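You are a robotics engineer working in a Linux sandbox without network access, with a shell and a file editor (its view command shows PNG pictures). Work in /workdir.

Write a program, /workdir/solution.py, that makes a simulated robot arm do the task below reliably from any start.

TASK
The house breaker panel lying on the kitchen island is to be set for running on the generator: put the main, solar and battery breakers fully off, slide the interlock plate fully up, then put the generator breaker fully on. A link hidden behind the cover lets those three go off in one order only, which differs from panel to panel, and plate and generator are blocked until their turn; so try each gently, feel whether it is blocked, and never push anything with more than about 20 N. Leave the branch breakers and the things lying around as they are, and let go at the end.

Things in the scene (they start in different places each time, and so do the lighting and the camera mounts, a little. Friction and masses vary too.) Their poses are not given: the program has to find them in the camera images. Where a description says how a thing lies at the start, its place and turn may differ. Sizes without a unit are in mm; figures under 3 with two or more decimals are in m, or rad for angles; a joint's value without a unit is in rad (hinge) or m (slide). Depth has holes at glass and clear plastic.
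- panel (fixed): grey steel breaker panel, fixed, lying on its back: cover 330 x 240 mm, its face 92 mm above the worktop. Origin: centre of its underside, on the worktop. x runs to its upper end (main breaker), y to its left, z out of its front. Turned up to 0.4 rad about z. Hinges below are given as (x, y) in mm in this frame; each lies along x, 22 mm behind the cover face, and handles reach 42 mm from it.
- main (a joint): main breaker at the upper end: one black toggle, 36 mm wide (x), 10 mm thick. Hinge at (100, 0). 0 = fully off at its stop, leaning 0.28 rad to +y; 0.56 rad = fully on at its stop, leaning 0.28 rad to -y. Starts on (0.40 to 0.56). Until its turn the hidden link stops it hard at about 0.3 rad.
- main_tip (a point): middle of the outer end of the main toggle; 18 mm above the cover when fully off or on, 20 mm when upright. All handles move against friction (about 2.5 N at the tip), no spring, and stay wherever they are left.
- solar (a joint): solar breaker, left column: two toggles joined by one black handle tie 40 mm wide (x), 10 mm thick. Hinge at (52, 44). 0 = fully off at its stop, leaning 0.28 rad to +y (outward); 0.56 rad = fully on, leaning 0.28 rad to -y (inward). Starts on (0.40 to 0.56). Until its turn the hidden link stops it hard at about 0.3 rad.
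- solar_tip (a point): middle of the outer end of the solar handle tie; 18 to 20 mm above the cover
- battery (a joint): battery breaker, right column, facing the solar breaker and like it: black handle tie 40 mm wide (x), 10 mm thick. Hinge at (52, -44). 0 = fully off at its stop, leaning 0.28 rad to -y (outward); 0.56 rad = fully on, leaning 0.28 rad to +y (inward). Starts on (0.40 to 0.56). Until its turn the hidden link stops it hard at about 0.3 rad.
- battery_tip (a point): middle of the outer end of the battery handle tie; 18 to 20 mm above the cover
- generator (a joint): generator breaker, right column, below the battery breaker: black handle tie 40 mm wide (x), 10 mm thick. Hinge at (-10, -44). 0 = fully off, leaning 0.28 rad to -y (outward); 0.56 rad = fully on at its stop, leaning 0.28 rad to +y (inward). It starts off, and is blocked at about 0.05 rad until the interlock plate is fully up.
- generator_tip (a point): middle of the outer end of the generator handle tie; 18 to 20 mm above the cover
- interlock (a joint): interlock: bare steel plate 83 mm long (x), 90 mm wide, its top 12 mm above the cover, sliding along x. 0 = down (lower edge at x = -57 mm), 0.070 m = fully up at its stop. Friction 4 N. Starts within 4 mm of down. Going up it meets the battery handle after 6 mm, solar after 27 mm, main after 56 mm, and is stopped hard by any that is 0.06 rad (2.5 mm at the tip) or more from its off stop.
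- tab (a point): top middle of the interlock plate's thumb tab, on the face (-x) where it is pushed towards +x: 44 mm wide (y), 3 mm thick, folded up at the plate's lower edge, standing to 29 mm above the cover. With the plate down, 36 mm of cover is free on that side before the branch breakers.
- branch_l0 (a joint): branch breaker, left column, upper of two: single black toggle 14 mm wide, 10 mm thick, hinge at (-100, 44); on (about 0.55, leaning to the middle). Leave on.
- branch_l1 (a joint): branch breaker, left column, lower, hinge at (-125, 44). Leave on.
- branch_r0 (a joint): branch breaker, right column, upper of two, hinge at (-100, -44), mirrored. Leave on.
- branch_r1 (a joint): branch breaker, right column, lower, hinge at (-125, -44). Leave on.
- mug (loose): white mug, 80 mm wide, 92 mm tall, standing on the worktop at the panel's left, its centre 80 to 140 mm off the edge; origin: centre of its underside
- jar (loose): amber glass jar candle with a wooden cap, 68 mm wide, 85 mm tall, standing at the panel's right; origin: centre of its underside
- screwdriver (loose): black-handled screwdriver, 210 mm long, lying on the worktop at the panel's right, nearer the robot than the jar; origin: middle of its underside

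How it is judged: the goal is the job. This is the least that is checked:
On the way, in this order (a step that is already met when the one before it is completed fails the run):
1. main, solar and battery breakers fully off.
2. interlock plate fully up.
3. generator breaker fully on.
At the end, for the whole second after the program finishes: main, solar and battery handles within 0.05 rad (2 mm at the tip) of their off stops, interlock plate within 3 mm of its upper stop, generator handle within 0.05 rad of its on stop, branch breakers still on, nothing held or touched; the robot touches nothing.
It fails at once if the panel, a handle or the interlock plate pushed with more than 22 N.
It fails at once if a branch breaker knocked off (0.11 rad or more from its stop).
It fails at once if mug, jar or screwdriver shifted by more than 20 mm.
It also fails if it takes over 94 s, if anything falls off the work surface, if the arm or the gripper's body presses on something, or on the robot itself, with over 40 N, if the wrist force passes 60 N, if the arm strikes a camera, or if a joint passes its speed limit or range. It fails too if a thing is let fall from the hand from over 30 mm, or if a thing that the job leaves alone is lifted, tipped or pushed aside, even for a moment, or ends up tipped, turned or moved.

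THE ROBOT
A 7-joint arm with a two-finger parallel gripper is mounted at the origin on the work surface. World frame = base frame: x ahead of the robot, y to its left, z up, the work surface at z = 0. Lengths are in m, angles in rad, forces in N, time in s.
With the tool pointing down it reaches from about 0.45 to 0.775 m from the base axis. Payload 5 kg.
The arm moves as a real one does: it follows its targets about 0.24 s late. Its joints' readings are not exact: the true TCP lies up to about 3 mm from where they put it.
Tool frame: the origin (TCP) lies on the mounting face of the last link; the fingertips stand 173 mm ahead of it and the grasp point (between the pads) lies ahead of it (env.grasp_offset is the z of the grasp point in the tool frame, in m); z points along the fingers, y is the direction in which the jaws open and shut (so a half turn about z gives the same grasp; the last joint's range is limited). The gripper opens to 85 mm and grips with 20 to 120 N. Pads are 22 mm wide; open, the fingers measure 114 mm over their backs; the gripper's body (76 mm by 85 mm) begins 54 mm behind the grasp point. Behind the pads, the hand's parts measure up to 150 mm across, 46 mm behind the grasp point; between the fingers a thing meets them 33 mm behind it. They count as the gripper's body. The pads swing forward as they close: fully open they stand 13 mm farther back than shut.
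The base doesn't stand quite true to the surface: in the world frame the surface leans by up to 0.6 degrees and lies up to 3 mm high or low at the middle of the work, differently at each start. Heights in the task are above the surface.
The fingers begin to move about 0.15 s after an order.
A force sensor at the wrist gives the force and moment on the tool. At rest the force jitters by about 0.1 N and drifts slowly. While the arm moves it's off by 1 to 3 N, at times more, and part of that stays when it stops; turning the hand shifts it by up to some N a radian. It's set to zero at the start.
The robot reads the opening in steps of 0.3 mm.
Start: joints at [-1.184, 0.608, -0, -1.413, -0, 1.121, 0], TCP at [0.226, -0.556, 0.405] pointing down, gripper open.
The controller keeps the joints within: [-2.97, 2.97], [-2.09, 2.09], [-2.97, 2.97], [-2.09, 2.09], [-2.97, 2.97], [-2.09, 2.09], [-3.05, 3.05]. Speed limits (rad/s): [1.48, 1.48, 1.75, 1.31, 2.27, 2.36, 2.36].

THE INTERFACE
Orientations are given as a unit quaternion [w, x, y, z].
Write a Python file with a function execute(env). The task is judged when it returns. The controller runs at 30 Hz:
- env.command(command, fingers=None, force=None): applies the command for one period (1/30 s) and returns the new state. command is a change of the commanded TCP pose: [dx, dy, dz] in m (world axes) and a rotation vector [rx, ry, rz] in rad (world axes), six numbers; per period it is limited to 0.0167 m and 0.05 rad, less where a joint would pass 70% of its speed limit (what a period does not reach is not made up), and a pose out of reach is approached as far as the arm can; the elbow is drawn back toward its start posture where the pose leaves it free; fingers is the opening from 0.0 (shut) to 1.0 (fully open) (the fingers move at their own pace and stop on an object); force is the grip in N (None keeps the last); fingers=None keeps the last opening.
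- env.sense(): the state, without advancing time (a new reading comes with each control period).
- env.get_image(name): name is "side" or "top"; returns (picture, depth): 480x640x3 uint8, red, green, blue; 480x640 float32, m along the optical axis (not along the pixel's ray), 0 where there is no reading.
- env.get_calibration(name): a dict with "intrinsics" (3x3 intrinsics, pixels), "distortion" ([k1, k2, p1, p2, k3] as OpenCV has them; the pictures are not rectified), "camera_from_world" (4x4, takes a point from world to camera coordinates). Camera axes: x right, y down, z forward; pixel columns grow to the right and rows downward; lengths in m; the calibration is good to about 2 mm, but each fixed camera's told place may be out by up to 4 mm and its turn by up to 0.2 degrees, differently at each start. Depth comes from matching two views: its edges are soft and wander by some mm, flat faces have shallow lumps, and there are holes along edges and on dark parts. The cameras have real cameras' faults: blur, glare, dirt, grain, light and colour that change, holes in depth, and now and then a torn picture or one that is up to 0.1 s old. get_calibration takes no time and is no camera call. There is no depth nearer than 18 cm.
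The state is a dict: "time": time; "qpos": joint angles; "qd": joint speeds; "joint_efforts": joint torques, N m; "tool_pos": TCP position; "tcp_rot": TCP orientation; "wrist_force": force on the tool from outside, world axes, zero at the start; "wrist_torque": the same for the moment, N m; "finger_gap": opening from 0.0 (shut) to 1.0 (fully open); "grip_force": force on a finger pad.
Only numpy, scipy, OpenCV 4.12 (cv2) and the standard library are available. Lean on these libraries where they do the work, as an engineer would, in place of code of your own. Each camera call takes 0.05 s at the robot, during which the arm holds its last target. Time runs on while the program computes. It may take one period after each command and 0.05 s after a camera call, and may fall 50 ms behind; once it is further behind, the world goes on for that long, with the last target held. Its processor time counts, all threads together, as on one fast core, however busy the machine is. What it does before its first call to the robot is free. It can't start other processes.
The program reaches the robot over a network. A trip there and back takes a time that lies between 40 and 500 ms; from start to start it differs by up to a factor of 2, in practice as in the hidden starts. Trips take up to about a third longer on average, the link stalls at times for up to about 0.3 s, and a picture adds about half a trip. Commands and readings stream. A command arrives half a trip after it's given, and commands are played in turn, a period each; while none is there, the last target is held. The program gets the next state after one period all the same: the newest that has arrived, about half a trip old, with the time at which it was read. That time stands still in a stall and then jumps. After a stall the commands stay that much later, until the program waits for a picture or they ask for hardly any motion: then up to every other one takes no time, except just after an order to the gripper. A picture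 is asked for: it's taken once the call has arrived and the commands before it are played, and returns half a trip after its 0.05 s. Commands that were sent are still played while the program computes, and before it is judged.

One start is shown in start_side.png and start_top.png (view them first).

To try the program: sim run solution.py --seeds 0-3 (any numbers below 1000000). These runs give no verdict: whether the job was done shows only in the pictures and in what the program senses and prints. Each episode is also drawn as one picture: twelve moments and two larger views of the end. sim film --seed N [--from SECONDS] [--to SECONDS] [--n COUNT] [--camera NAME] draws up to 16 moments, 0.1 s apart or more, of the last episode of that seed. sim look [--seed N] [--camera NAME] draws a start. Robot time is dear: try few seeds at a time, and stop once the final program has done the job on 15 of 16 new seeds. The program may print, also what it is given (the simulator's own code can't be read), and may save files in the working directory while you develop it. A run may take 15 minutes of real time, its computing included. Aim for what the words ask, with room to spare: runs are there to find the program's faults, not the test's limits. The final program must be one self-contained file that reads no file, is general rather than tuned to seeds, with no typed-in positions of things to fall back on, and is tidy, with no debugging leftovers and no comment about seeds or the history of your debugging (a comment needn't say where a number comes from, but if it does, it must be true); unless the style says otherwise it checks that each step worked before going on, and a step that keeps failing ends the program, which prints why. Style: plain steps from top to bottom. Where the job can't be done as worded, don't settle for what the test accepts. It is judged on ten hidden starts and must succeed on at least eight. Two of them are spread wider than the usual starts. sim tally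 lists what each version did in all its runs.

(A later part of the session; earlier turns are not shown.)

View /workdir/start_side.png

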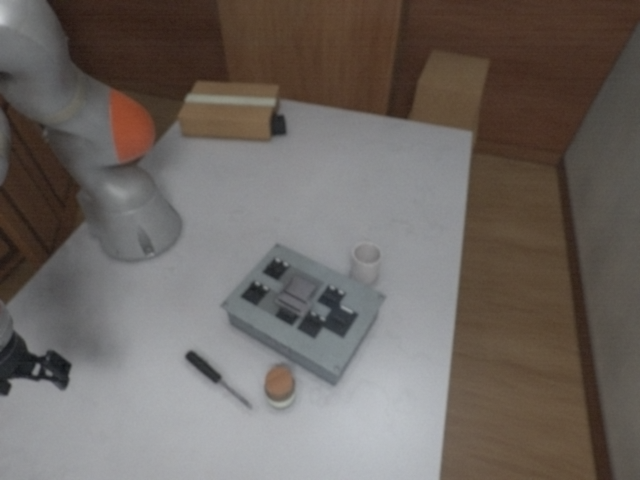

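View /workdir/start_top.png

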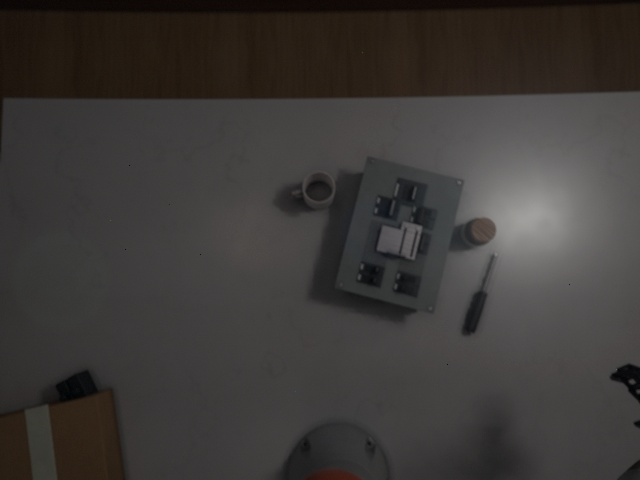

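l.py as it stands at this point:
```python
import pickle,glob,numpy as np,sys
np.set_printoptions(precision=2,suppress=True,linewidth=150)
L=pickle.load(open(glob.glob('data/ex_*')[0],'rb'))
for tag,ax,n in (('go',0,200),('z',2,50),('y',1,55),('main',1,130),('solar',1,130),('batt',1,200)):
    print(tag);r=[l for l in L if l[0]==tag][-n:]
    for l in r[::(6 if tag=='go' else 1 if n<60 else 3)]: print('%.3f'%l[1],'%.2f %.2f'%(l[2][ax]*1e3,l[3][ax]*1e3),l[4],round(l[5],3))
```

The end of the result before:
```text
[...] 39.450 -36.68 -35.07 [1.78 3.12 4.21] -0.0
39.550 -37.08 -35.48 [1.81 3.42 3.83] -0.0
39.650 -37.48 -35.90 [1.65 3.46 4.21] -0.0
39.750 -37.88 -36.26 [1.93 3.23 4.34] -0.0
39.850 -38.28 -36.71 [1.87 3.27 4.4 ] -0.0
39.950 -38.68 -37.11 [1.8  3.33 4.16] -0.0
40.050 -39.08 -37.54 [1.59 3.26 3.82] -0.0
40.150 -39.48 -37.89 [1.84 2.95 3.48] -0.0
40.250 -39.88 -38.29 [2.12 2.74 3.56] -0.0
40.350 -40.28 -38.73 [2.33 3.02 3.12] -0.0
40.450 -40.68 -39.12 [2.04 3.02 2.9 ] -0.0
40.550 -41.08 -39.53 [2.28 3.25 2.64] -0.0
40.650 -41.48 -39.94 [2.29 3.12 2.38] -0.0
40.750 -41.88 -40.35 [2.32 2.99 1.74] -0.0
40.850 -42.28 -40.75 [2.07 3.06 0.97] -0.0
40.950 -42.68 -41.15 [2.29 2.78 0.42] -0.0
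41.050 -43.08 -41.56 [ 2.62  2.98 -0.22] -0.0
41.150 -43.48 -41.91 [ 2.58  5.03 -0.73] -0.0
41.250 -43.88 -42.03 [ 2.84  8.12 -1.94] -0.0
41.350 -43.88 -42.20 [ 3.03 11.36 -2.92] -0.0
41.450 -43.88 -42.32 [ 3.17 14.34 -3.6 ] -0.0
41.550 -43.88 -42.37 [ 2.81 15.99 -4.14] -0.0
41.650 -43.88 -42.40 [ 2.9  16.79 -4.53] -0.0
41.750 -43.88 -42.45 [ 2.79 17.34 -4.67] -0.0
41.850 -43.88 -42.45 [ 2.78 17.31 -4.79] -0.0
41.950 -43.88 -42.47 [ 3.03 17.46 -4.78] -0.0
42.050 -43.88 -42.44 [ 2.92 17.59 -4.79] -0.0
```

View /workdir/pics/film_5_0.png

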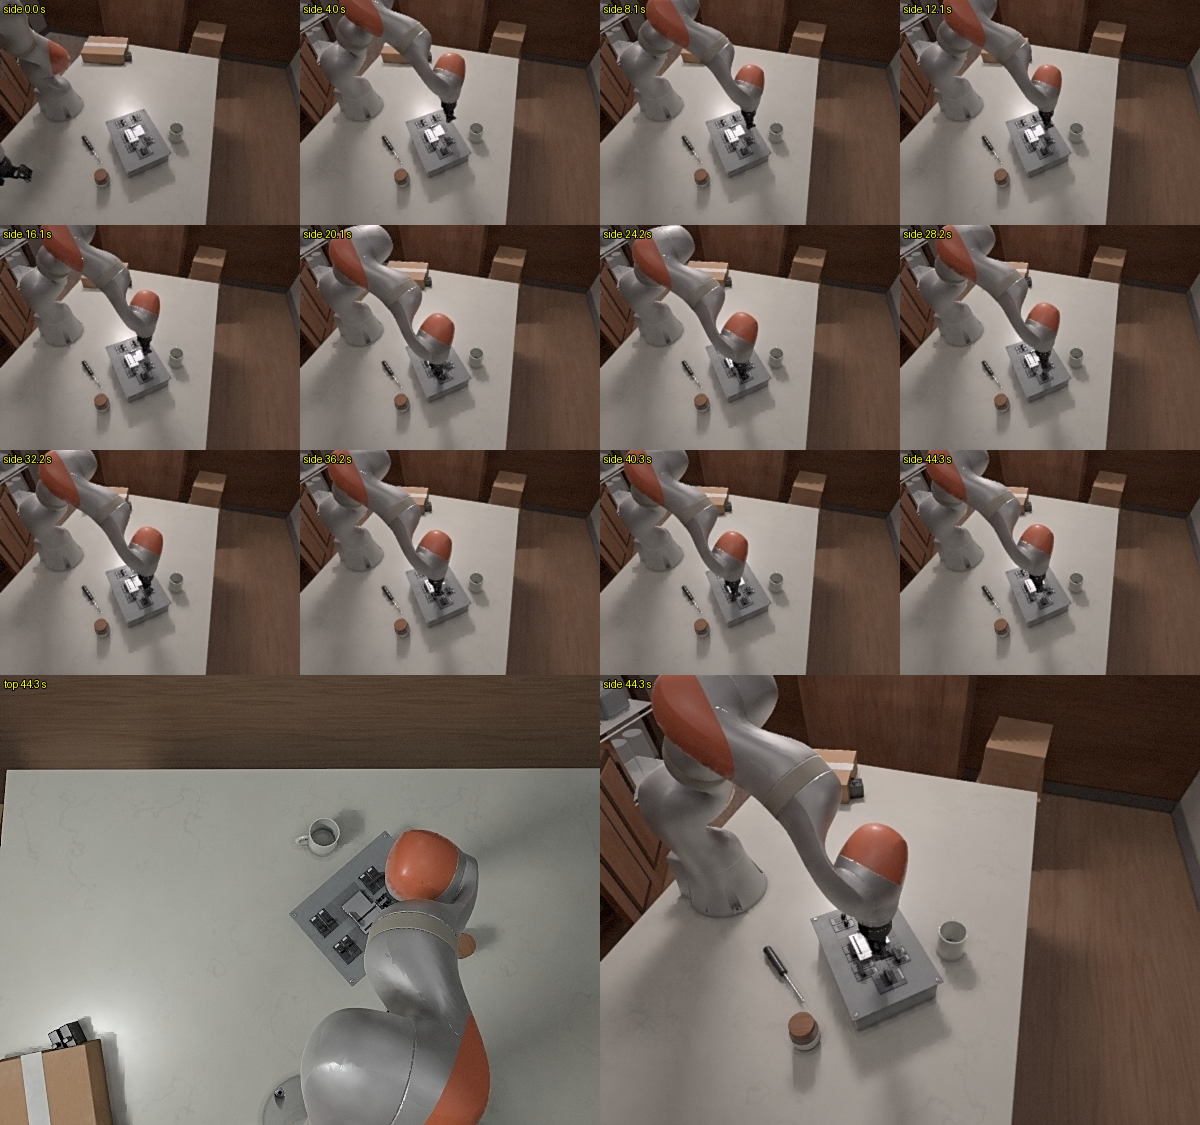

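```bash
cd /workdir; cat > solution.py <<'E'
"""Set the breaker panel for running on the generator.

The panel is found with a camera, then its height and sideways place are corrected by touch.
Handles and plate are pushed with the shut fingers. Wherever a hard stop may lie, the target
leads the arm by so little that the force stays gentle; the place where a push stops tells
whether the part is blocked or has reached its end.

Unless said otherwise, points are in the cover frame: the panel's axes, with the origin in the
middle of the cover's face. Units are m, rad, N and s.
"""
import cv2
import numpy as np
from scipy.spatial.transform import Rotation

MM = 0.001
PERIOD = 1 / 30
X, Y, Z = np.eye(3)

# The panel.
COVER_SIZE = np.array([330, 240]) * MM
COVER_HEIGHT = 92 * MM
HINGE_DEPTH, HANDLE_LENGTH, HANDLE_THICKNESS = 22 * MM, 42 * MM, 10 * MM
FULL_LEAN = 0.28
PLATE_LEFT_EDGE = 46.5 * MM
TAB_X = -57 * MM
PLATE_TRAVEL = 70 * MM
PLATE_START_SPREAD = 4 * MM
PLATE_MEETS = {"battery": 6 * MM, "solar": 27 * MM, "main": 56 * MM}
# Per handle: x at which it is pushed, y of its hinge, and the sign of the push along y.
HANDLES = {
    "main": (102 * MM, 0.0, 1),
    "solar": (54 * MM, 44 * MM, 1),
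    "battery": (54 * MM, -44 * MM, -1),
    "generator": (-12 * MM, -44 * MM, 1),
}
# The black breaker bodies as seen on the cover: centre x, y and half sizes, in mm.
BODIES = [(100, 0, 32, 37), (52, 44, 25, 29), (52, -44, 25, 29), (-10, -44, 25, 29),
          (-112.5, 44, 25, 29), (-112.5, -44, 25, 29)]

# The hand and its motion.
FINGER_LENGTH = 173 * MM
PAD_HALF_WIDTH = 11 * MM
GRIP = 30
CLEAR_HEIGHT = 38 * MM   # fingertips pass over everything on the cover
HANDLE_HEIGHT = 10 * MM  # fingertips while pushing a handle
TAB_HEIGHT = 17 * MM     # fingertips while pushing the tab
MOVE_SPEED, SWING_SPEED, SLIDE_SPEED = 0.12, 0.40, 0.02
# The arm is a spring of about 12 N/mm sideways and 35 N/mm downward, so a limit on
# the target's lead over the arm is a limit on the force, however late the link is.
SIDE_LEAD, DOWN_LEAD = 1.25 * MM, 0.45 * MM
LAG = 0.3
TOUCH_FORCE = 2.0
STOP_FORCES = (7.0, 8.5, 10.0)  # force taken for a hard stop, on the first and later attempts


class StepFailed(Exception):
    """A step did not work, and the job cannot go on."""


# ---------------------------------------------------------------- seeing

def turn(yaw):
    return Rotation.from_euler("z", yaw).as_matrix()


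def point_cloud(depth, calibration):
    """World points of all pixels that have a depth."""
    rows, cols = np.nonzero(depth > 0)
    pixels = np.c_[cols, rows].astype(np.float32)[:, None]
    rays = cv2.undistortPoints(pixels, calibration["intrinsics"], calibration["distortion"])[:, 0]
    points = np.c_[rays, np.ones(len(rays))] * depth[rows, cols, None]
    pose = calibration["camera_from_world"]
    return (points - pose[:3, 3]) @ pose[:3, :3]


def project(points, calibration):
    """Pixels of an array of world points."""
    pose = calibration["camera_from_world"]
    pixels, _ = cv2.projectPoints(points.reshape(-1, 3), cv2.Rodrigues(pose[:3, :3])[0], pose[:3, 3],
                                  calibration["intrinsics"], calibration["distortion"])
    return pixels.reshape(points.shape[:-1] + (2,)).astype(np.float32)


def find_cover(depth, calibration):
    """World centre and yaw (up to a half turn) of the cover-sized flat at the cover's height, or None."""
    cell, reach = 4 * MM, 1.0
    points = point_cloud(depth, calibration)
    points = points[(abs(points[:, 2] - COVER_HEIGHT) < 30 * MM) & (np.hypot(*points[:, :2].T) < reach)]
    grid = np.zeros((round(2 * reach / cell),) * 2, np.uint8)
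    cols, rows = ((points[:, :2] + reach) / cell).astype(int).T
    grid[rows, cols] = 1

    # Fill the holes, then drop whatever is no wider than the mug.
    grid = cv2.morphologyEx(grid, cv2.MORPH_CLOSE, np.ones((3, 3), np.uint8))
    cv2.drawContours(grid, cv2.findContours(grid, cv2.RETR_EXTERNAL, cv2.CHAIN_APPROX_SIMPLE)[0], -1, 1, cv2.FILLED)
    grid = cv2.morphologyEx(grid, cv2.MORPH_OPEN, cv2.getStructuringElement(cv2.MORPH_ELLIPSE, (27, 27)))

    for outline in cv2.findContours(grid, cv2.RETR_EXTERNAL, cv2.CHAIN_APPROX_SIMPLE)[0]:
        corners = (cv2.boxPoints(cv2.minAreaRect(outline)) + 0.5) * cell - reach
        sides = sorted(np.diff(corners[:3], axis=0), key=np.linalg.norm, reverse=True)
        if abs(np.linalg.norm(sides, axis=1) - COVER_SIZE).max() < 30 * MM:
            centre, yaw = corners.mean(axis=0), float(np.arctan2(sides[0][1], sides[0][0]))
            local = abs((points[:, :2] - centre) @ turn(yaw)[:2, :2])
            bare = (local < COVER_SIZE / 2 - 12 * MM).all(axis=1) & (local[:, 1] > 75 * MM)
            return np.r_[centre, np.median(points[bare, 2])], yaw
    return None


def match_breakers(picture, calibration, centre, yaw):
    """Refine the cover's pose on the pattern of black breaker bodies; returns (score, centre, yaw)."""
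    half = np.array([155.0, 110.0])
    x, y = np.meshgrid(np.arange(-half[0], half[0] + 1), np.arange(-half[1], half[1] + 1))
    pattern = np.ones(x.shape, np.float32)
    for body_x, body_y, half_x, half_y in BODIES:
        pattern[(abs(x - body_x) <= half_x) & (abs(y - body_y) <= half_y)] = 0
    plate = (abs(x + 12) < 52) & (abs(y) < 56)
    labels = ((abs(y - 69) < 9) | (abs(y + 19) < 9)) & (x < 80) | (abs(y - 33) < 9) & (abs(x - 100) < 24)

    pixels = project(np.dstack([x, y, 0 * x]) * MM @ turn(yaw).T + centre, calibration)
    seen = cv2.remap(np.log(picture.mean(axis=2, dtype=np.float32) + 5), pixels, None, cv2.INTER_LINEAR)
    seen -= cv2.GaussianBlur(seen, (0, 0), 25)
    pattern = cv2.GaussianBlur(pattern, (0, 0), 2) - cv2.GaussianBlur(pattern, (0, 0), 25)
    try:
        score, warp = cv2.findTransformECC(
            seen, pattern, np.eye(2, 3, dtype=np.float32), cv2.MOTION_EUCLIDEAN,
            (cv2.TERM_CRITERIA_COUNT | cv2.TERM_CRITERIA_EPS, 40, 1e-4), (~(plate | labels)).astype(np.uint8), 5)
    except cv2.error:
        return 0.0, centre, yaw
    warp = cv2.invertAffineTransform(warp)
    shift = (warp @ np.r_[half, 1] - half) * MM
    return score, centre + turn(yaw) @ np.r_[shift, 0], yaw + float(np.arctan2(warp[1, 0], warp[0, 0]))


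def locate_panel(env):
    """World centre and yaw of the cover's face, from two pictures that agree."""
    for camera in ("top", "side"):
        calibration = env.get_calibration(camera)
        earlier = []
        for _ in range(5):
            picture, depth = env.get_image(camera)
            cover = find_cover(depth, calibration)
            if cover is None:
                continue
            score, centre, yaw = max((match_breakers(picture, calibration, cover[0], cover[1] + flip)
                                      for flip in (0, np.pi)), key=lambda match: match[0])
            if score < 0.65:
                continue
            if any(np.linalg.norm(centre - other) < 1.5 * MM for other in earlier):
                print(f"panel seen by the {camera} camera at {centre.round(4)}, match {score:.2f}")
                # The camera's height error and the worktop's are of like size, so average the two.
                centre[2] = (centre[2] + COVER_HEIGHT) / 2
                return centre, yaw
            earlier.append(centre)
    raise StepFailed("the panel was not found in the pictures")


# ---------------------------------------------------------------- moving and feeling

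def ease(duration):
    """Shares of the way done after each period of a move that starts and ends smoothly."""
    time = np.linspace(0, 1, max(int(np.ceil(duration / PERIOD)), 10) + 1)[1:]
    return time * time * (3 - 2 * time)


class Hand:
    """Moves the fingertips in the cover frame and keeps track of their commanded place."""

    def __init__(self, env, centre, yaw):
        self.env, self.origin, self.axes = env, centre, turn(yaw)
        self.state = env.sense()
        self.target = self.tip
        self.fingers = 0.0

    @property
    def attitude(self):
        return Rotation.from_quat(self.state["tcp_rot"], scalar_first=True)

    @property
    def tip(self):
        return (self.state["tool_pos"] + self.attitude.apply(FINGER_LENGTH * Z) - self.origin) @ self.axes

    @property
    def force(self):
        return self.state["wrist_force"] @ self.axes

    def shift_origin(self, shift):
        self.origin = self.origin + self.axes @ shift
        self.target = self.target - shift

    def step(self, target, twist=0.0):
        """Command one period; returns whether a new reading came."""
        before = self.state["time"]
        self.state = self.env.command(np.r_[self.axes @ (target - self.target), twist * Z],
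                                      fingers=self.fingers, force=GRIP)
        self.target = target
        return self.state["time"] > before

    def settle(self):
        """Wait until the arm stands at its target; returns the force read there."""
        forces = []
        for _ in range(90):
            if self.step(self.target) and np.linalg.norm(self.tip - self.target) < 0.25 * MM:
                forces.append(self.force)
            if len(forces) == 4:
                return np.mean(forces, axis=0)
        raise StepFailed(f"the arm stays {np.linalg.norm(self.tip - self.target) / MM:.1f} mm off its target")

    def move(self, goal):
        start = self.target
        for share in ease(1.5 * np.linalg.norm(goal - start) / MOVE_SPEED):
            self.step(start + share * (goal - start))

    def rise(self):
        self.move(np.r_[self.target[:2], CLEAR_HEIGHT])

    def hop(self, goal):
        """Go up, across and down to a point."""
        self.rise()
        self.move(np.r_[goal[:2], CLEAR_HEIGHT])
        self.move(goal)

    def swing(self, goal, twist=0.0):
        """Make a long move on an arc round the base, turning the hand about the vertical."""
        ends = np.array([self.target, goal]) @ self.axes.T + self.origin
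        start, end = np.c_[np.hypot(ends[:, 0], ends[:, 1]), np.arctan2(ends[:, 1], ends[:, 0]), ends[:, 2]]
        length = np.linalg.norm((end - start) * [1, max(start[0], end[0]), 1])
        done = 0.0
        for share in ease(1.5 * max(length / SWING_SPEED, abs(twist), abs(end[1] - start[1] - twist) / 1.2)):
            radius, bearing, height = start + share * (end - start)
            point = np.array([radius * np.cos(bearing), radius * np.sin(bearing), height])
            self.step((point - self.origin) @ self.axes, (share - done) * twist)
            done = share
        # The controller drops motion it cannot make, so take up the place where the arm comes to rest.
        for _ in range(90):
            before = self.tip
            if self.step(self.target) and np.linalg.norm(self.tip - before) < 0.02 * MM:
                break
        self.target = self.tip

    def feel(self, direction, end, stop_force, rest_force, lead=SIDE_LEAD, free=()):
        """Push along an axis until the force opposing it is stop_force, and let off at once.

        Places are measured along the direction. The stretches in `free` hold no hard stop and
        are crossed faster. Returns the fingertips' place at the stop, or None if `end` was reached.
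        """
        deadline = self.state["time"] + 25
        while self.tip @ direction < end:
            if self.state["time"] > deadline:
                raise StepFailed("a push neither advances nor meets a stop")
            place, aim = self.tip @ direction, self.target @ direction
            load = self.force - rest_force
            if -load @ direction > stop_force or np.linalg.norm(load) > stop_force + 3.5:
                self.step(self.target + (place - aim - 1 * MM) * direction)
                return place
            advance = np.clip(place + lead - aim, 0, lead / LAG * PERIOD)
            for low, high in free:
                if low <= aim < high:
                    advance = max(advance, min(SLIDE_SPEED * PERIOD, high - aim))
            self.step(self.target + advance * direction)
        return None


# ---------------------------------------------------------------- the steps of the job

def approach(hand):
    """Bring the shut fingers above the bare cover left of the plate, jaws along the panel's x."""
    jaws = hand.attitude.apply(Y) @ hand.axes
    twist = -np.arctan(jaws[1] / jaws[0])
    above = np.array([-10 * MM, PLATE_LEFT_EDGE + PAD_HALF_WIDTH + 11 * MM, CLEAR_HEIGHT + 10 * MM])
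    hand.swing(above, twist)
    jaws = hand.attitude.apply(Y) @ hand.axes
    if np.linalg.norm(hand.tip - above) > 3 * MM or abs(jaws[1]) > 0.03 or hand.state["finger_gap"] > 0.03:
        raise StepFailed("the hand did not arrive shut and square above the panel")


def touch_off(hand):
    """Correct the cover frame by touching the cover's face and the plate's left edge."""
    hand.move(np.r_[hand.target[:2], 7 * MM])
    depth = hand.feel(-Z, 10 * MM, TOUCH_FORCE, hand.settle(), lead=DOWN_LEAD)
    if depth is None:
        raise StepFailed("the cover was not felt where it was seen")
    hand.shift_origin(-depth * Z)

    hand.move(np.r_[hand.target[:2], 6 * MM])
    expected = -(PLATE_LEFT_EDGE + PAD_HALF_WIDTH)
    place = hand.feel(-Y, expected + 12 * MM, TOUCH_FORCE, hand.settle())
    if place is None:
        raise StepFailed("the plate's edge was not felt where it was seen")
    hand.shift_origin((expected - place) * Y)
    hand.move(hand.target + 3 * MM * Y)
    print(f"touch corrects the panel by {(expected - place) / MM:+.1f} mm in y and {-depth / MM:+.1f} mm in z")


def place_at_lean(lean):
    """Fingertips' place, from the hinge along the push, against a handle that leans that way by `lean`."""
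    if lean < 0:  # The handle's top corner lies on the pads' side.
        face = HANDLE_LENGTH * np.sin(lean) - HANDLE_THICKNESS / 2 * np.cos(lean)
    else:  # The pads' lower edge lies on the handle's face.
        face = (HINGE_DEPTH + HANDLE_HEIGHT) * np.tan(lean) - HANDLE_THICKNESS / 2 / np.cos(lean)
    return face - PAD_HALF_WIDTH


def throw_handle(hand, name, stop_force):
    """Push a handle over as far as it goes; returns whether it reached its far stop."""
    x, hinge_y, sign = HANDLES[name]
    direction = sign * Y
    near, upright, far = (sign * hinge_y + place_at_lean(lean) for lean in (-FULL_LEAN, 0, FULL_LEAN))
    if name == "generator":  # Blocked, if at all, just after its start.
        free = [(near + 5 * MM, far - 3 * MM)]
    else:  # Blocked, if at all, about upright.
        free = [(near - 4 * MM, upright - 4 * MM)]

    hand.hop(x * X + (near - 3.5 * MM) * direction + HANDLE_HEIGHT * Z)
    place = hand.feel(direction, far + 5 * MM, stop_force, hand.settle(), free=free)
    hand.move(hand.target - 4 * MM * direction)
    if place is None:
        raise StepFailed(f"no stop was felt on the {name} handle")
    thrown = place > far - 3 * MM
    print(f"{hand.state['time']:.1f} s: {name} {'thrown' if thrown else 'blocked'}, "
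          f"stopping {(place - far) / MM:+.1f} mm from its expected end")
    return thrown


def switch_off_sources(hand):
    """Try main, solar and battery in turn until the hidden link has let all three go off."""
    waiting = ["solar", "battery", "main"]
    while waiting:
        for name, stop_force in [(name, force) for force in STOP_FORCES for name in waiting]:
            if throw_handle(hand, name, stop_force):
                waiting.remove(name)
                break
        else:
            raise StepFailed(f"still blocked: {', '.join(waiting)}")


def raise_plate(hand):
    """Find the tab, then slide the plate up, slowly wherever a handle or its stop may hold it."""
    hand.hop(np.array([TAB_X - 20 * MM, 0, TAB_HEIGHT]))
    rest_force = hand.settle()
    start = hand.feel(X, TAB_X + 10 * MM, TOUCH_FORCE, rest_force)
    if start is None:
        raise StepFailed("the plate's tab was not felt")
    stops = start + np.array([*PLATE_MEETS.values(), PLATE_TRAVEL])
    free = list(zip(stops[:-1] + 1.5 * MM, stops[1:] - PLATE_START_SPREAD - 0.5 * MM))

    for stop_force in STOP_FORCES:
        place = hand.feel(X, stops[-1] + 5 * MM, stop_force + 1.5, rest_force, free=free)
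        hand.move(hand.target - 2 * MM * X)
        if place is None:
            raise StepFailed("no stop was felt on the plate")
        print(f"{hand.state['time']:.1f} s: plate stops after {(place - start) / MM:.1f} mm")
        if place - start > PLATE_TRAVEL - PLATE_START_SPREAD - 1.5 * MM:
            return
        hand.settle()
    raise StepFailed("the plate is blocked short of its upper stop")


def switch_on_generator(hand):
    if not any(throw_handle(hand, "generator", stop_force) for stop_force in STOP_FORCES):
        raise StepFailed("the generator breaker stays blocked")


def withdraw(hand):
    """Lift clear, open the fingers and swing aside."""
    hand.move(np.r_[hand.target[:2], 2 * CLEAR_HEIGHT])
    hand.fingers = 1.0
    aside = turn(-0.5) @ (hand.origin + hand.axes @ hand.target) + CLEAR_HEIGHT * Z
    hand.swing((aside - hand.origin) @ hand.axes)


def execute(env):
    hand = None
    try:
        hand = Hand(env, *locate_panel(env))
        approach(hand)
        touch_off(hand)
        switch_off_sources(hand)
        raise_plate(hand)
        switch_on_generator(hand)
        print("done: the panel is set for the generator")
    except StepFailed as failure:
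        print(f"stopped: {failure}")
    if hand is not None:
        withdraw(hand)
E
cat > mk.sh <<'E'
cat solution.py > dev.py; cat >> dev.py <<'F'

import pickle
_ex=execute;_step=Hand.step;_feel=Hand.feel;LOG=[];TAG=[0]
def step(self,t,tw=0.):
    r=_step(self,t,tw);LOG.append((TAG[0],self.state['time'],self.target.copy(),self.tip,self.force,self.state['qpos']));return r
def feel(self,d,end,sf,rest,**k):
    i=len(LOG);r=_feel(self,d,end,sf,rest,**k);EV.append((i,len(LOG),d,rest,r));return r
EV=[];Hand.step=step;Hand.feel=feel
def execute(env):
    _ex(env)
    for i,j,d,rest,r in EV:
        F=np.array([l[4] for l in LOG[i:j+15]])-rest;n=np.linalg.norm(F,axis=1);k=n.argmax()
        print('  dev',d,'t %.1f dur %.1f place %.1f peak %.1f'%(LOG[i][1],LOG[j-1][1]-LOG[i][1],(r or 0)*1e3,n[k]),F[k].round(1),'slide %.1f'%np.max(np.r_[0,-F[:-40]@d]))
    pickle.dump((LOG,EV,[env.get_image('top') for _ in range(2)],env.get_calibration('top')),open('data/run_%d.pkl'%int(LOG[-1][1]*100),'wb'))
F
E
sh mk.sh; sim run dev.py --seeds 0-1
```

```text
seed 0: ran (79.47 s, 0.23 s of it while the program computed)
  peaks (forces smoothed over 0.04 s; joint_speed as a share of its limit): {'wrist_N': 11.91, 'joint_speed': 0.48}
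  printed:
    panel seen by the top camera at [ 0.55   -0.1487  0.0924], match 0.92
    touch corrects the panel by -3.9 mm in y and +2.1 mm in z
    20.6 s: solar blocked, stopping -9.2 mm from its expected end
    29.6 s: battery thrown, stopping +1.0 mm from its expected end
    38.0 s: solar thrown, stopping +2.0 mm from its expected end
    47.1 s: main thrown, stopping +2.1 mm from its expected end
    66.8 s: plate stops after 67.8 mm
    75.0 s: generator thrown, stopping +1.8 mm from its expected end
    done: the panel is set for the generator
      dev [-0. -0. -1.] t 5.5 dur 3.9 place -2.1 peak 6.9 [-1.3 -1.2  6.7] slide 0.3
      dev [-0. -1. -0.] t 10.4 dur 4.4 place -53.6 peak 6.1 [-0.   5.9 -1.7] slide 0.8
      dev [0. 1. 0.] t 17.7 dur 2.5 place 27.8 peak 12.2 [-0.7 -8.7  8.5] slide 5.5
      dev [-0. -1. -0.] t 22.5 dur 6.7 place 38.0 peak 10.0 [ 1.3  9.5 -2.7] slide 3.5
      dev [0. 1. 0.] t 31.9 dur 5.8 place 39.0 peak 10.2 [  0.2 -10.    2.4] slide 3.6
      dev [0. 1. 0.] t 40.5 dur 6.2 place -4.9 peak 9.9 [ 0.1 -9.7  2.2] slide 5.7
      dev [1. 0. 0.] t 50.7 dur 3.0 place -67.8 peak 4.4 [-4.1 -0.   1.7] slide 0.1
      dev [1. 0. 0.] t 53.8 dur 12.7 place 0.0 peak 10.4 [-10.3   0.8   1.2] slide 4.9
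      dev [0. 1. 0.] t 69.3 dur 5.4 place -49.2 peak 10.6 [  0.5 -10.5   1.7] slide 4.9
seed 1: ran (84.93 s, 0.18 s of it while the program computed)
  peaks (forces smoothed over 0.04 s; joint_speed as a share of its limit): {'wrist_N': 10.15, 'joint_speed': 0.42}
  printed:
    panel seen by the top camera at [0.5842 0.1985 0.0927], match 0.91
    touch corrects the panel by -9.6 mm in y and +0.1 mm in z
    24.0 s: solar blocked, stopping -8.9 mm from its expected end
    32.3 s: battery thrown, stopping +1.1 mm from its expected end
    37.0 s: solar blocked, stopping -8.9 mm from its expected end
    46.1 s: main thrown, stopping +2.2 mm from its expected end
    54.4 s: solar thrown, stopping +2.2 mm from its expected end
    72.3 s: plate stops after 68.2 mm
    80.3 s: generator thrown, stopping +1.9 mm from its expected end
    done: the panel is set for the generator
      dev [-0. -0. -1.] t 6.1 dur 5.3 place -0.1 peak 6.5 [-1.1  0.1  6.4] slide 0.6
      dev [-0. -1. -0.] t 12.3 dur 5.8 place -47.9 peak 6.1 [0.2 5.9 1.4] slide 0.8
      dev [0. 1. 0.] t 21.0 dur 2.6 place 28.1 peak 8.8 [ 0.7 -8.2  3.3] slide 3.5
      dev [-0. -1. -0.] t 26.0 dur 6.0 place 38.1 peak 9.4 [-0.6  9.3  0.7] slide 4.6
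      dev [0. 1. 0.] t 34.4 dur 2.3 place 28.1 peak 8.5 [ 0.1 -8.5 -1.2] slide 0.5
      dev [0. 1. 0.] t 39.4 dur 6.4 place -4.8 peak 9.5 [ 0.7 -9.4 -1.2] slide 4.2
      dev [0. 1. 0.] t 48.3 dur 5.8 place 39.2 peak 9.8 [-0.1 -9.6 -2. ] slide 3.4
      dev [1. 0. 0.] t 57.6 dur 2.4 place -68.6 peak 4.6 [-4.5 -0.4  1.2] slide 0.7
      dev [1. 0. 0.] t 60.0 dur 11.9 place -0.4 peak 10.4 [-10.4   0.6  -0.1] slide 5.4
      dev [0. 1. 0.] t 74.7 dur 5.2 place -49.1 peak 9.9 [ 1.3 -9.6 -2.1] slide 4.6
seed 0 drawn, picture: /workdir/pics/film_7_0.png
seed 1 drawn, picture: /workdir/pics/film_7_1.png
2 run
```

View /workdir/pics/film_7_1.png

```bash
cd /workdir; ls data; cat > l.py <<'E'
import pickle,glob,numpy as np,sys
np.set_printoptions(precision=2,suppress=True,linewidth=150)
L,EV,_,_=pickle.load(open(sys.argv[1],'rb'))
for k in map(int,sys.argv[2:]):
    i,j,d,rest,r=EV[k];print('ev',k,d)
    for n in range(i-24,j+12,4): l=L[n];print('%.3f'%l[1],'%.2f %.2f'%(l[2]@d*1e3,l[3]@d*1e3),l[4]-rest,'*' if i<=n<j else '')
E
python3 l.py $(ls data/run_7*) 2 4 7
```

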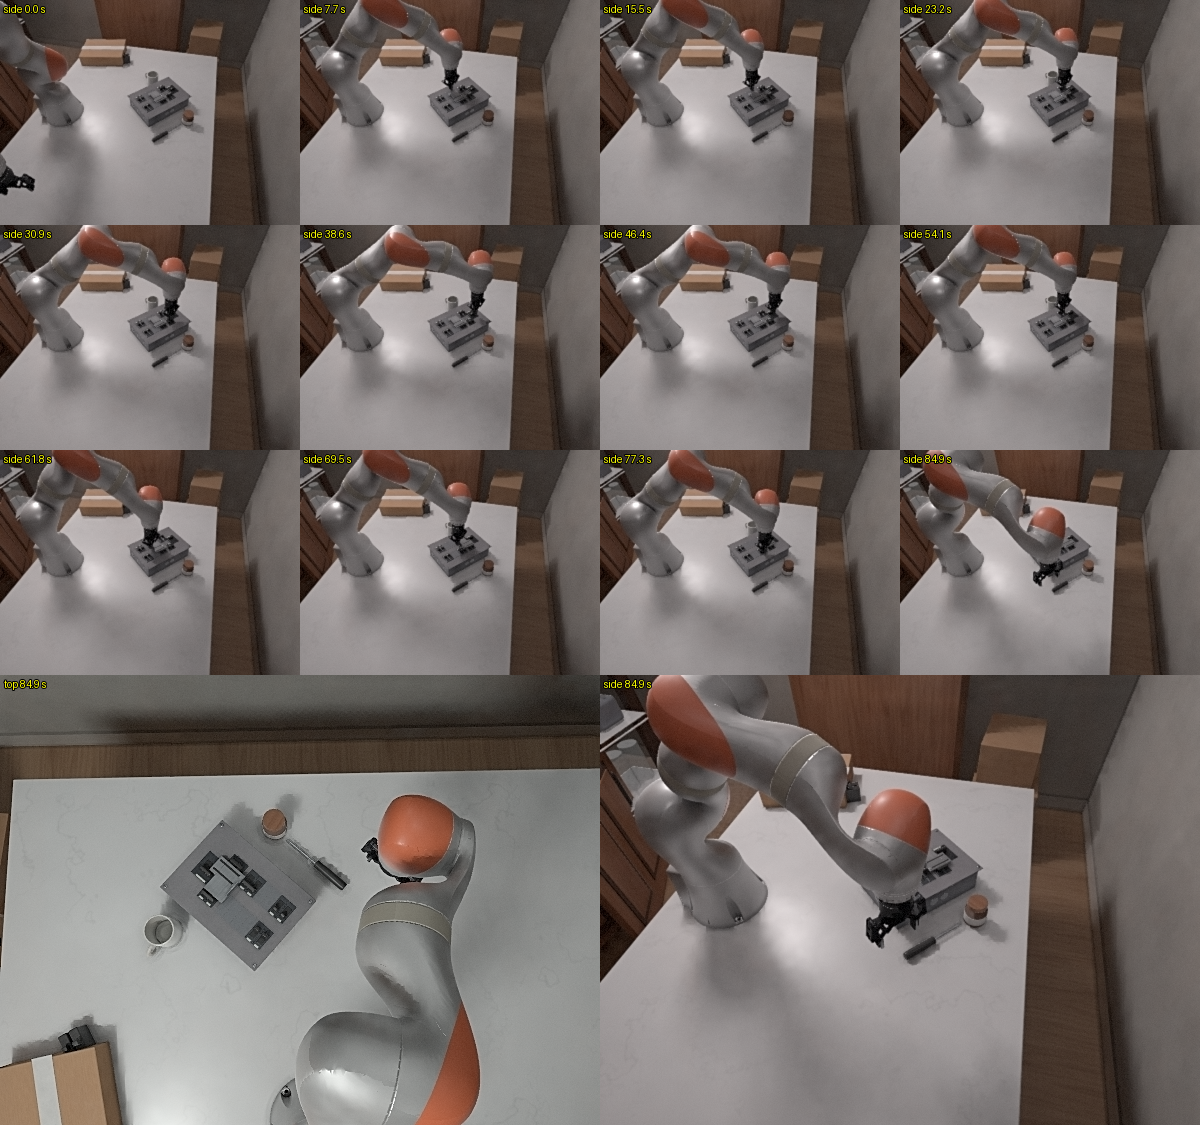

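```text
ex_5500.pkl
g0_871.pkl
g1_870.pkl
g2_868.pkl
g3_865.pkl
run_7780.pkl
run_8332.pkl
ev 2 [0. 1. 0.]
16.908 13.09 14.23 [0.65 0.63 1.11] 
17.042 13.09 13.51 [0.32 0.22 1.47] 
17.175 13.09 13.19 [-0.37  0.52  0.17] 
17.308 13.09 13.13 [-0.4   0.1   0.15] 
17.442 13.09 13.12 [0.24 0.07 0.14] 
17.575 13.09 13.11 [-0.   -0.07 -0.  ] 
17.708 13.75 13.11 [-0.02 -0.24 -0.  ] *
17.842 16.42 13.15 [-0.22 -0.01  0.14] *
17.975 19.09 14.10 [-0.36  0.14  0.78] *
18.108 21.75 16.08 [-0.26  0.46  0.54] *
18.242 24.00 18.27 [-0.49 -5.55  4.88] *
18.375 24.00 20.76 [-0.31 -3.75  5.63] *
18.508 24.00 22.62 [-0.18 -3.18  4.66] *
18.642 24.40 23.40 [-0.36 -3.05  4.25] *
18.775 24.88 23.71 [-0.29 -3.    4.03] *
18.908 25.26 24.13 [ 0.2  -2.76  3.91] *
19.042 25.70 24.52 [ 0.18 -3.    3.79] *
19.175 26.08 24.95 [-0.23 -2.65  3.88] *
19.308 26.51 25.38 [-0.25 -2.8   3.64] *
19.442 26.93 25.77 [-0.28 -2.68  3.4 ] *
19.575 27.35 26.21 [-0.05 -2.2   3.74] *
19.708 27.78 26.64 [-0.27 -2.43  3.97] *
19.842 28.19 27.06 [-0.26 -2.46  3.61] *
19.975 28.56 27.40 [-0.26 -4.09  5.12] *
20.108 28.86 27.70 [-0.43 -5.68  6.52] *
20.242 26.85 27.91 [-0.95 -7.66  7.73] *
20.375 25.44 27.97 [-0.63 -7.58  7.94] 
20.508 23.26 27.33 [0.47 0.08 0.93] 
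20.642 22.85 25.76 [0.39 0.74 0.16] 
ev 4 [0. 1. 0.]
31.075 13.09 11.05 [-0.18 -0.32  0.48] 
31.208 13.09 12.43 [ 0.2   0.29 -0.16] 
31.342 13.09 12.87 [ 0.   -0.36 -0.37] 
31.475 13.09 13.02 [-0.04  0.02 -0.21] 
31.608 13.09 13.11 [-0.06 -0.07 -0.1 ] 
31.742 13.09 13.12 [-0.06  0.05 -0.04] 
31.875 13.75 13.13 [0.14 0.04 0.01] *
32.008 16.42 13.14 [-0.07 -0.18  0.07] *
32.142 19.09 14.09 [-0.05 -0.37  0.25] *
32.275 21.75 16.08 [ 0.18 -0.21 -0.56] *
32.408 24.00 18.51 [-0.32  0.42 -0.39] *
32.542 24.00 21.09 [ 0.19 -0.13 -0.11] *
32.675 24.00 22.86 [ 0.44 -0.28 -0.04] *
32.808 24.53 23.63 [ 0.03 -0.21  0.14] *
32.942 25.08 23.99 [-0.15 -0.57 -0.07] *
33.075 25.58 24.46 [-0.04 -0.12  0.22] *
33.208 26.08 24.96 [0.03 0.27 0.04] *
33.342 26.60 25.48 [0.3  0.16 0.04] *
33.475 27.11 26.00 [-0.04  0.15 -0.12] *
33.608 27.62 26.49 [ 0.12  0.16 -0.2 ] *
33.742 28.12 26.98 [ 0.09 -0.06 -0.67] *
33.875 28.61 27.40 [ 0.24 -2.53  0.45] *
34.008 28.90 27.78 [-0.01 -2.98  1.87] *
34.142 29.39 28.21 [-0.23 -3.09  2.85] *
34.275 29.79 28.67 [-0.23 -2.99  2.75] *
34.408 30.21 29.05 [-0.07 -2.99  2.7 ] *
34.542 30.63 29.46 [-0.56 -3.16  3.56] *
34.675 31.05 29.89 [-0.54 -3.06  3.66] *
34.808 31.46 30.32 [-0.26 -3.    3.69] *
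34.942 31.86 30.74 [-0.19 -3.14  3.15] *
35.075 32.28 31.16 [-0.18 -3.04  3.5 ] *
35.208 32.73 31.59 [-0.5  -3.05  3.43] *
35.342 33.15 32.00 [-0.37 -3.15  4.07] *
35.475 33.57 32.44 [-0.54 -3.52  3.59] *
35.608 34.00 32.85 [-0.25 -3.48  3.58] *
35.742 34.44 33.28 [-0.47 -3.33  3.64] *
35.875 34.85 33.74 [-0.59 -3.58  3.86] *
36.008 35.29 34.16 [-0.56 -3.18  4.41] *
36.142 35.75 34.58 [-0.63 -3.03  4.08] *
36.275 36.15 35.04 [-0.46 -2.66  3.96] *
36.408 36.60 35.45 [-0.82 -2.8   3.17] *
36.542 37.03 35.89 [-0.49 -2.74  3.09] *
36.675 37.48 36.35 [-0.51 -2.75  2.84] *
36.808 37.90 36.75 [-0.43 -2.96  2.52] *
36.942 38.33 37.22 [-0.29 -2.38  2.15] *
37.075 38.76 37.60 [-0.16 -2.8   1.63] *
37.208 39.16 38.03 [ 0.28 -2.85  1.15] *
37.342 39.59 38.42 [ 0.2  -2.86  0.82] *
37.475 39.97 38.80 [ 0.5  -2.98  0.06] *
37.608 40.23 39.00 [ 0.39 -6.64  1.05] *
37.742 37.63 39.14 [ 0.11 -9.6   2.26] 
37.875 35.45 38.83 [ 0.58 -4.18  1.01] 
38.008 34.04 37.91 [-0.1   0.15 -0.05] 
ev 7 [1. 0. 0.]
52.975 -69.12 -70.26 [ 0.38 -0.18  0.08] 
53.108 -68.64 -69.77 [-0.07 -0.15  0.41] 
53.242 -68.15 -69.28 [0.41 0.17 0.1 ] 
53.375 -67.67 -68.79 [-0.06  0.15  0.  ] 
53.508 -67.20 -68.33 [0.12 0.04 0.21] 
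53.642 -66.72 -67.84 [-1.02  0.05  0.13] 
53.775 -68.63 -67.65 [-4.09 -0.    1.71] *
53.908 -68.07 -67.51 [-1.27  0.31  1.16] *
54.042 -67.51 -67.93 [ 0.05 -0.34  0.34] *
54.175 -66.96 -67.94 [ 0.11 -0.19  0.38] *
54.308 -66.43 -67.58 [ 0.1  -0.17  0.65] *
54.442 -66.15 -67.36 [-4.12  0.59  2.02] *
54.575 -65.81 -66.94 [-3.94 -0.03  2.26] *
54.708 -65.46 -66.60 [-4.33  0.08  1.78] *
54.842 -65.08 -66.24 [-3.97  0.06  1.78] *
54.975 -64.73 -65.89 [-4.52 -0.03  1.91] *
55.108 -64.36 -65.53 [-4.   -0.08  1.76] *
55.242 -64.02 -65.18 [-4.29  0.05  1.6 ] *
55.375 -63.65 -64.81 [-4.19  0.28  1.65] *
55.508 -63.29 -64.45 [-4.    0.27  1.7 ] *
55.642 -62.94 -64.10 [-3.92  0.19  1.59] *
55.775 -62.56 -63.72 [-4.01  0.09  1.62] *
55.908 -62.22 -63.38 [-3.94  0.14  1.55] *
56.042 -61.86 -63.00 [-3.73  0.16  1.56] *
56.175 -61.50 -62.65 [-3.86 -0.16  1.33] *
56.308 -61.15 -62.29 [-3.65  0.08  0.91] *
56.442 -60.77 -61.94 [-3.83 -0.01  1.32] *
56.575 -60.42 -61.58 [-3.51  0.22  1.52] *
56.708 -58.91 -61.22 [-3.85  0.15  1.83] *
56.842 -56.24 -60.77 [-3.87 -0.21  1.57] *
56.975 -53.58 -59.31 [-4.28 -0.13  1.7 ] *
57.108 -50.91 -57.09 [-4.26 -0.14  1.22] *
57.242 -48.24 -54.58 [-4.25 -0.03  0.95] *
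57.375 -45.58 -51.99 [-3.88 -0.05  0.47] *
57.508 -45.26 -49.36 [-3.55  0.44  0.78] *
57.642 -45.26 -47.16 [-3.87  0.08  0.47] *
57.775 -45.13 -46.18 [-3.8   0.25  0.8 ] *
57.908 -44.63 -45.82 [-3.92  0.3   0.54] *
58.042 -44.35 -45.49 [-3.91  0.52  0.61] *
58.175 -43.98 -45.15 [-3.92  0.06  0.69] *
58.308 -43.66 -44.83 [-4.18  0.09  0.57] *
58.442 -43.28 -44.45 [-3.84  0.42  0.54] *
58.575 -42.96 -44.10 [-4.09  0.54  0.55] *
58.708 -42.61 -43.78 [-4.28  0.49  0.2 ] *
58.842 -42.29 -43.43 [-4.32  0.81  0.1 ] *
58.975 -41.92 -43.08 [-4.37  0.43  0.27] *
59.108 -41.57 -42.75 [-4.23  0.26  0.18] *
59.242 -41.24 -42.41 [-4.14  0.54  0.22] *
59.375 -40.88 -42.06 [-4.04  0.67  0.18] *
59.508 -40.57 -41.73 [-4.03  0.45  0.16] *
59.642 -40.22 -41.38 [-3.93  0.58  0.18] *
59.775 -39.89 -41.04 [-4.13  0.4  -0.03] *
59.908 -39.53 -40.70 [-3.8   0.66  0.13] *
60.042 -39.18 -40.34 [-3.68  0.73 -0.24] *
60.175 -36.51 -40.02 [-3.8   0.67 -0.29] *
60.308 -33.85 -39.12 [-4.03  0.55 -0.1 ] *
60.442 -31.18 -37.22 [-4.11  0.29 -0.19] *
60.575 -28.51 -34.86 [-3.68  0.03 -0.36] *
60.708 -25.85 -32.26 [-3.94  0.16 -0.36] *
60.842 -23.18 -29.65 [-3.57  0.57 -0.34] *
60.975 -20.51 -26.99 [-3.29  0.72 -0.16] *
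61.108 -17.85 -24.32 [-3.98  0.14 -1.07] *
61.242 -16.26 -21.65 [-3.45  0.84 -1.13] *
61.375 -16.26 -19.12 [-4.11  0.55 -0.4 ] *
61.508 -16.26 -17.60 [-4.08  0.26 -1.11] *
61.642 -15.88 -17.00 [-4.16  0.47 -1.44] *
61.775 -15.62 -16.75 [-4.34  0.53 -1.54] *
61.908 -15.24 -16.41 [-4.33  0.79 -1.43] *
62.042 -14.92 -16.10 [-4.26  0.9  -1.41] *
62.175 -14.58 -15.76 [-4.17  0.73 -1.18] *
62.308 -14.28 -15.44 [-4.18  0.56 -1.32] *
62.442 -13.94 -15.13 [-4.15  0.68 -1.08] *
62.575 -13.61 -14.79 [-4.1   0.25 -1.1 ] *
62.708 -13.32 -14.49 [-3.98  0.45 -1.38] *
62.842 -12.97 -14.16 [-3.99  0.35 -1.51] *
62.975 -12.66 -13.81 [-4.29  0.33 -1.4 ] *
63.108 -12.32 -13.49 [-4.1   0.44 -1.1 ] *
63.242 -11.97 -13.18 [-4.07  0.42 -1.28] *
63.375 -11.69 -12.86 [-4.04  0.7  -1.12] *
63.508 -11.35 -12.55 [-4.    0.53 -1.18] *
63.642 -11.04 -12.23 [-3.87  0.33 -1.38] *
63.775 -10.70 -11.90 [-3.68  0.29 -1.53] *
63.908 -10.41 -11.57 [-3.81  0.41 -1.47] *
64.042 -8.88 -11.24 [-3.84  0.63 -1.36] *
64.175 -6.22 -10.81 [-4.28  0.48 -1.27] *
64.308 -3.55 -9.35 [-3.99 -0.11 -1.  ] *
64.442 -2.26 -7.16 [-3.93  0.27 -1.17] *
64.575 -2.26 -4.80 [-3.88  0.94 -1.67] *
64.708 -2.26 -3.48 [-3.64  0.98 -1.97] *
64.842 -1.82 -2.98 [-4.08  0.79 -2.  ] *
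64.975 -1.55 -2.71 [-4.16  0.83 -1.84] *
65.108 -1.21 -2.37 [-3.74  0.57 -2.1 ] *
65.242 -0.91 -2.09 [-3.95  0.44 -2.19] *
65.375 -0.59 -1.76 [-4.08  0.74 -1.88] *
65.508 -0.27 -1.47 [-3.82  0.86 -1.95] *
65.567 -0.06 -1.31 [-4.04  0.65 -1.72] *
65.775 -0.06 -0.87 [-3.86  0.74 -1.71] *
65.908 0.49 -0.73 [-3.79  0.48 -1.8 ] *
66.042 0.63 -0.58 [-3.59  0.68 -1.94] *
66.175 0.88 -0.29 [-3.72  0.45 -1.97] *
66.308 1.13 -0.09 [-6.    0.6  -1.14] *
66.442 1.24 0.01 [-8.4   0.81  0.14] *
66.575 -1.19 0.08 [-9.96  0.76  0.88] 
66.708 -2.28 -0.18 [-4.21  1.07 -0.62] 
66.842 -2.98 -0.71 [ 0.4  -0.14 -0.02]
```

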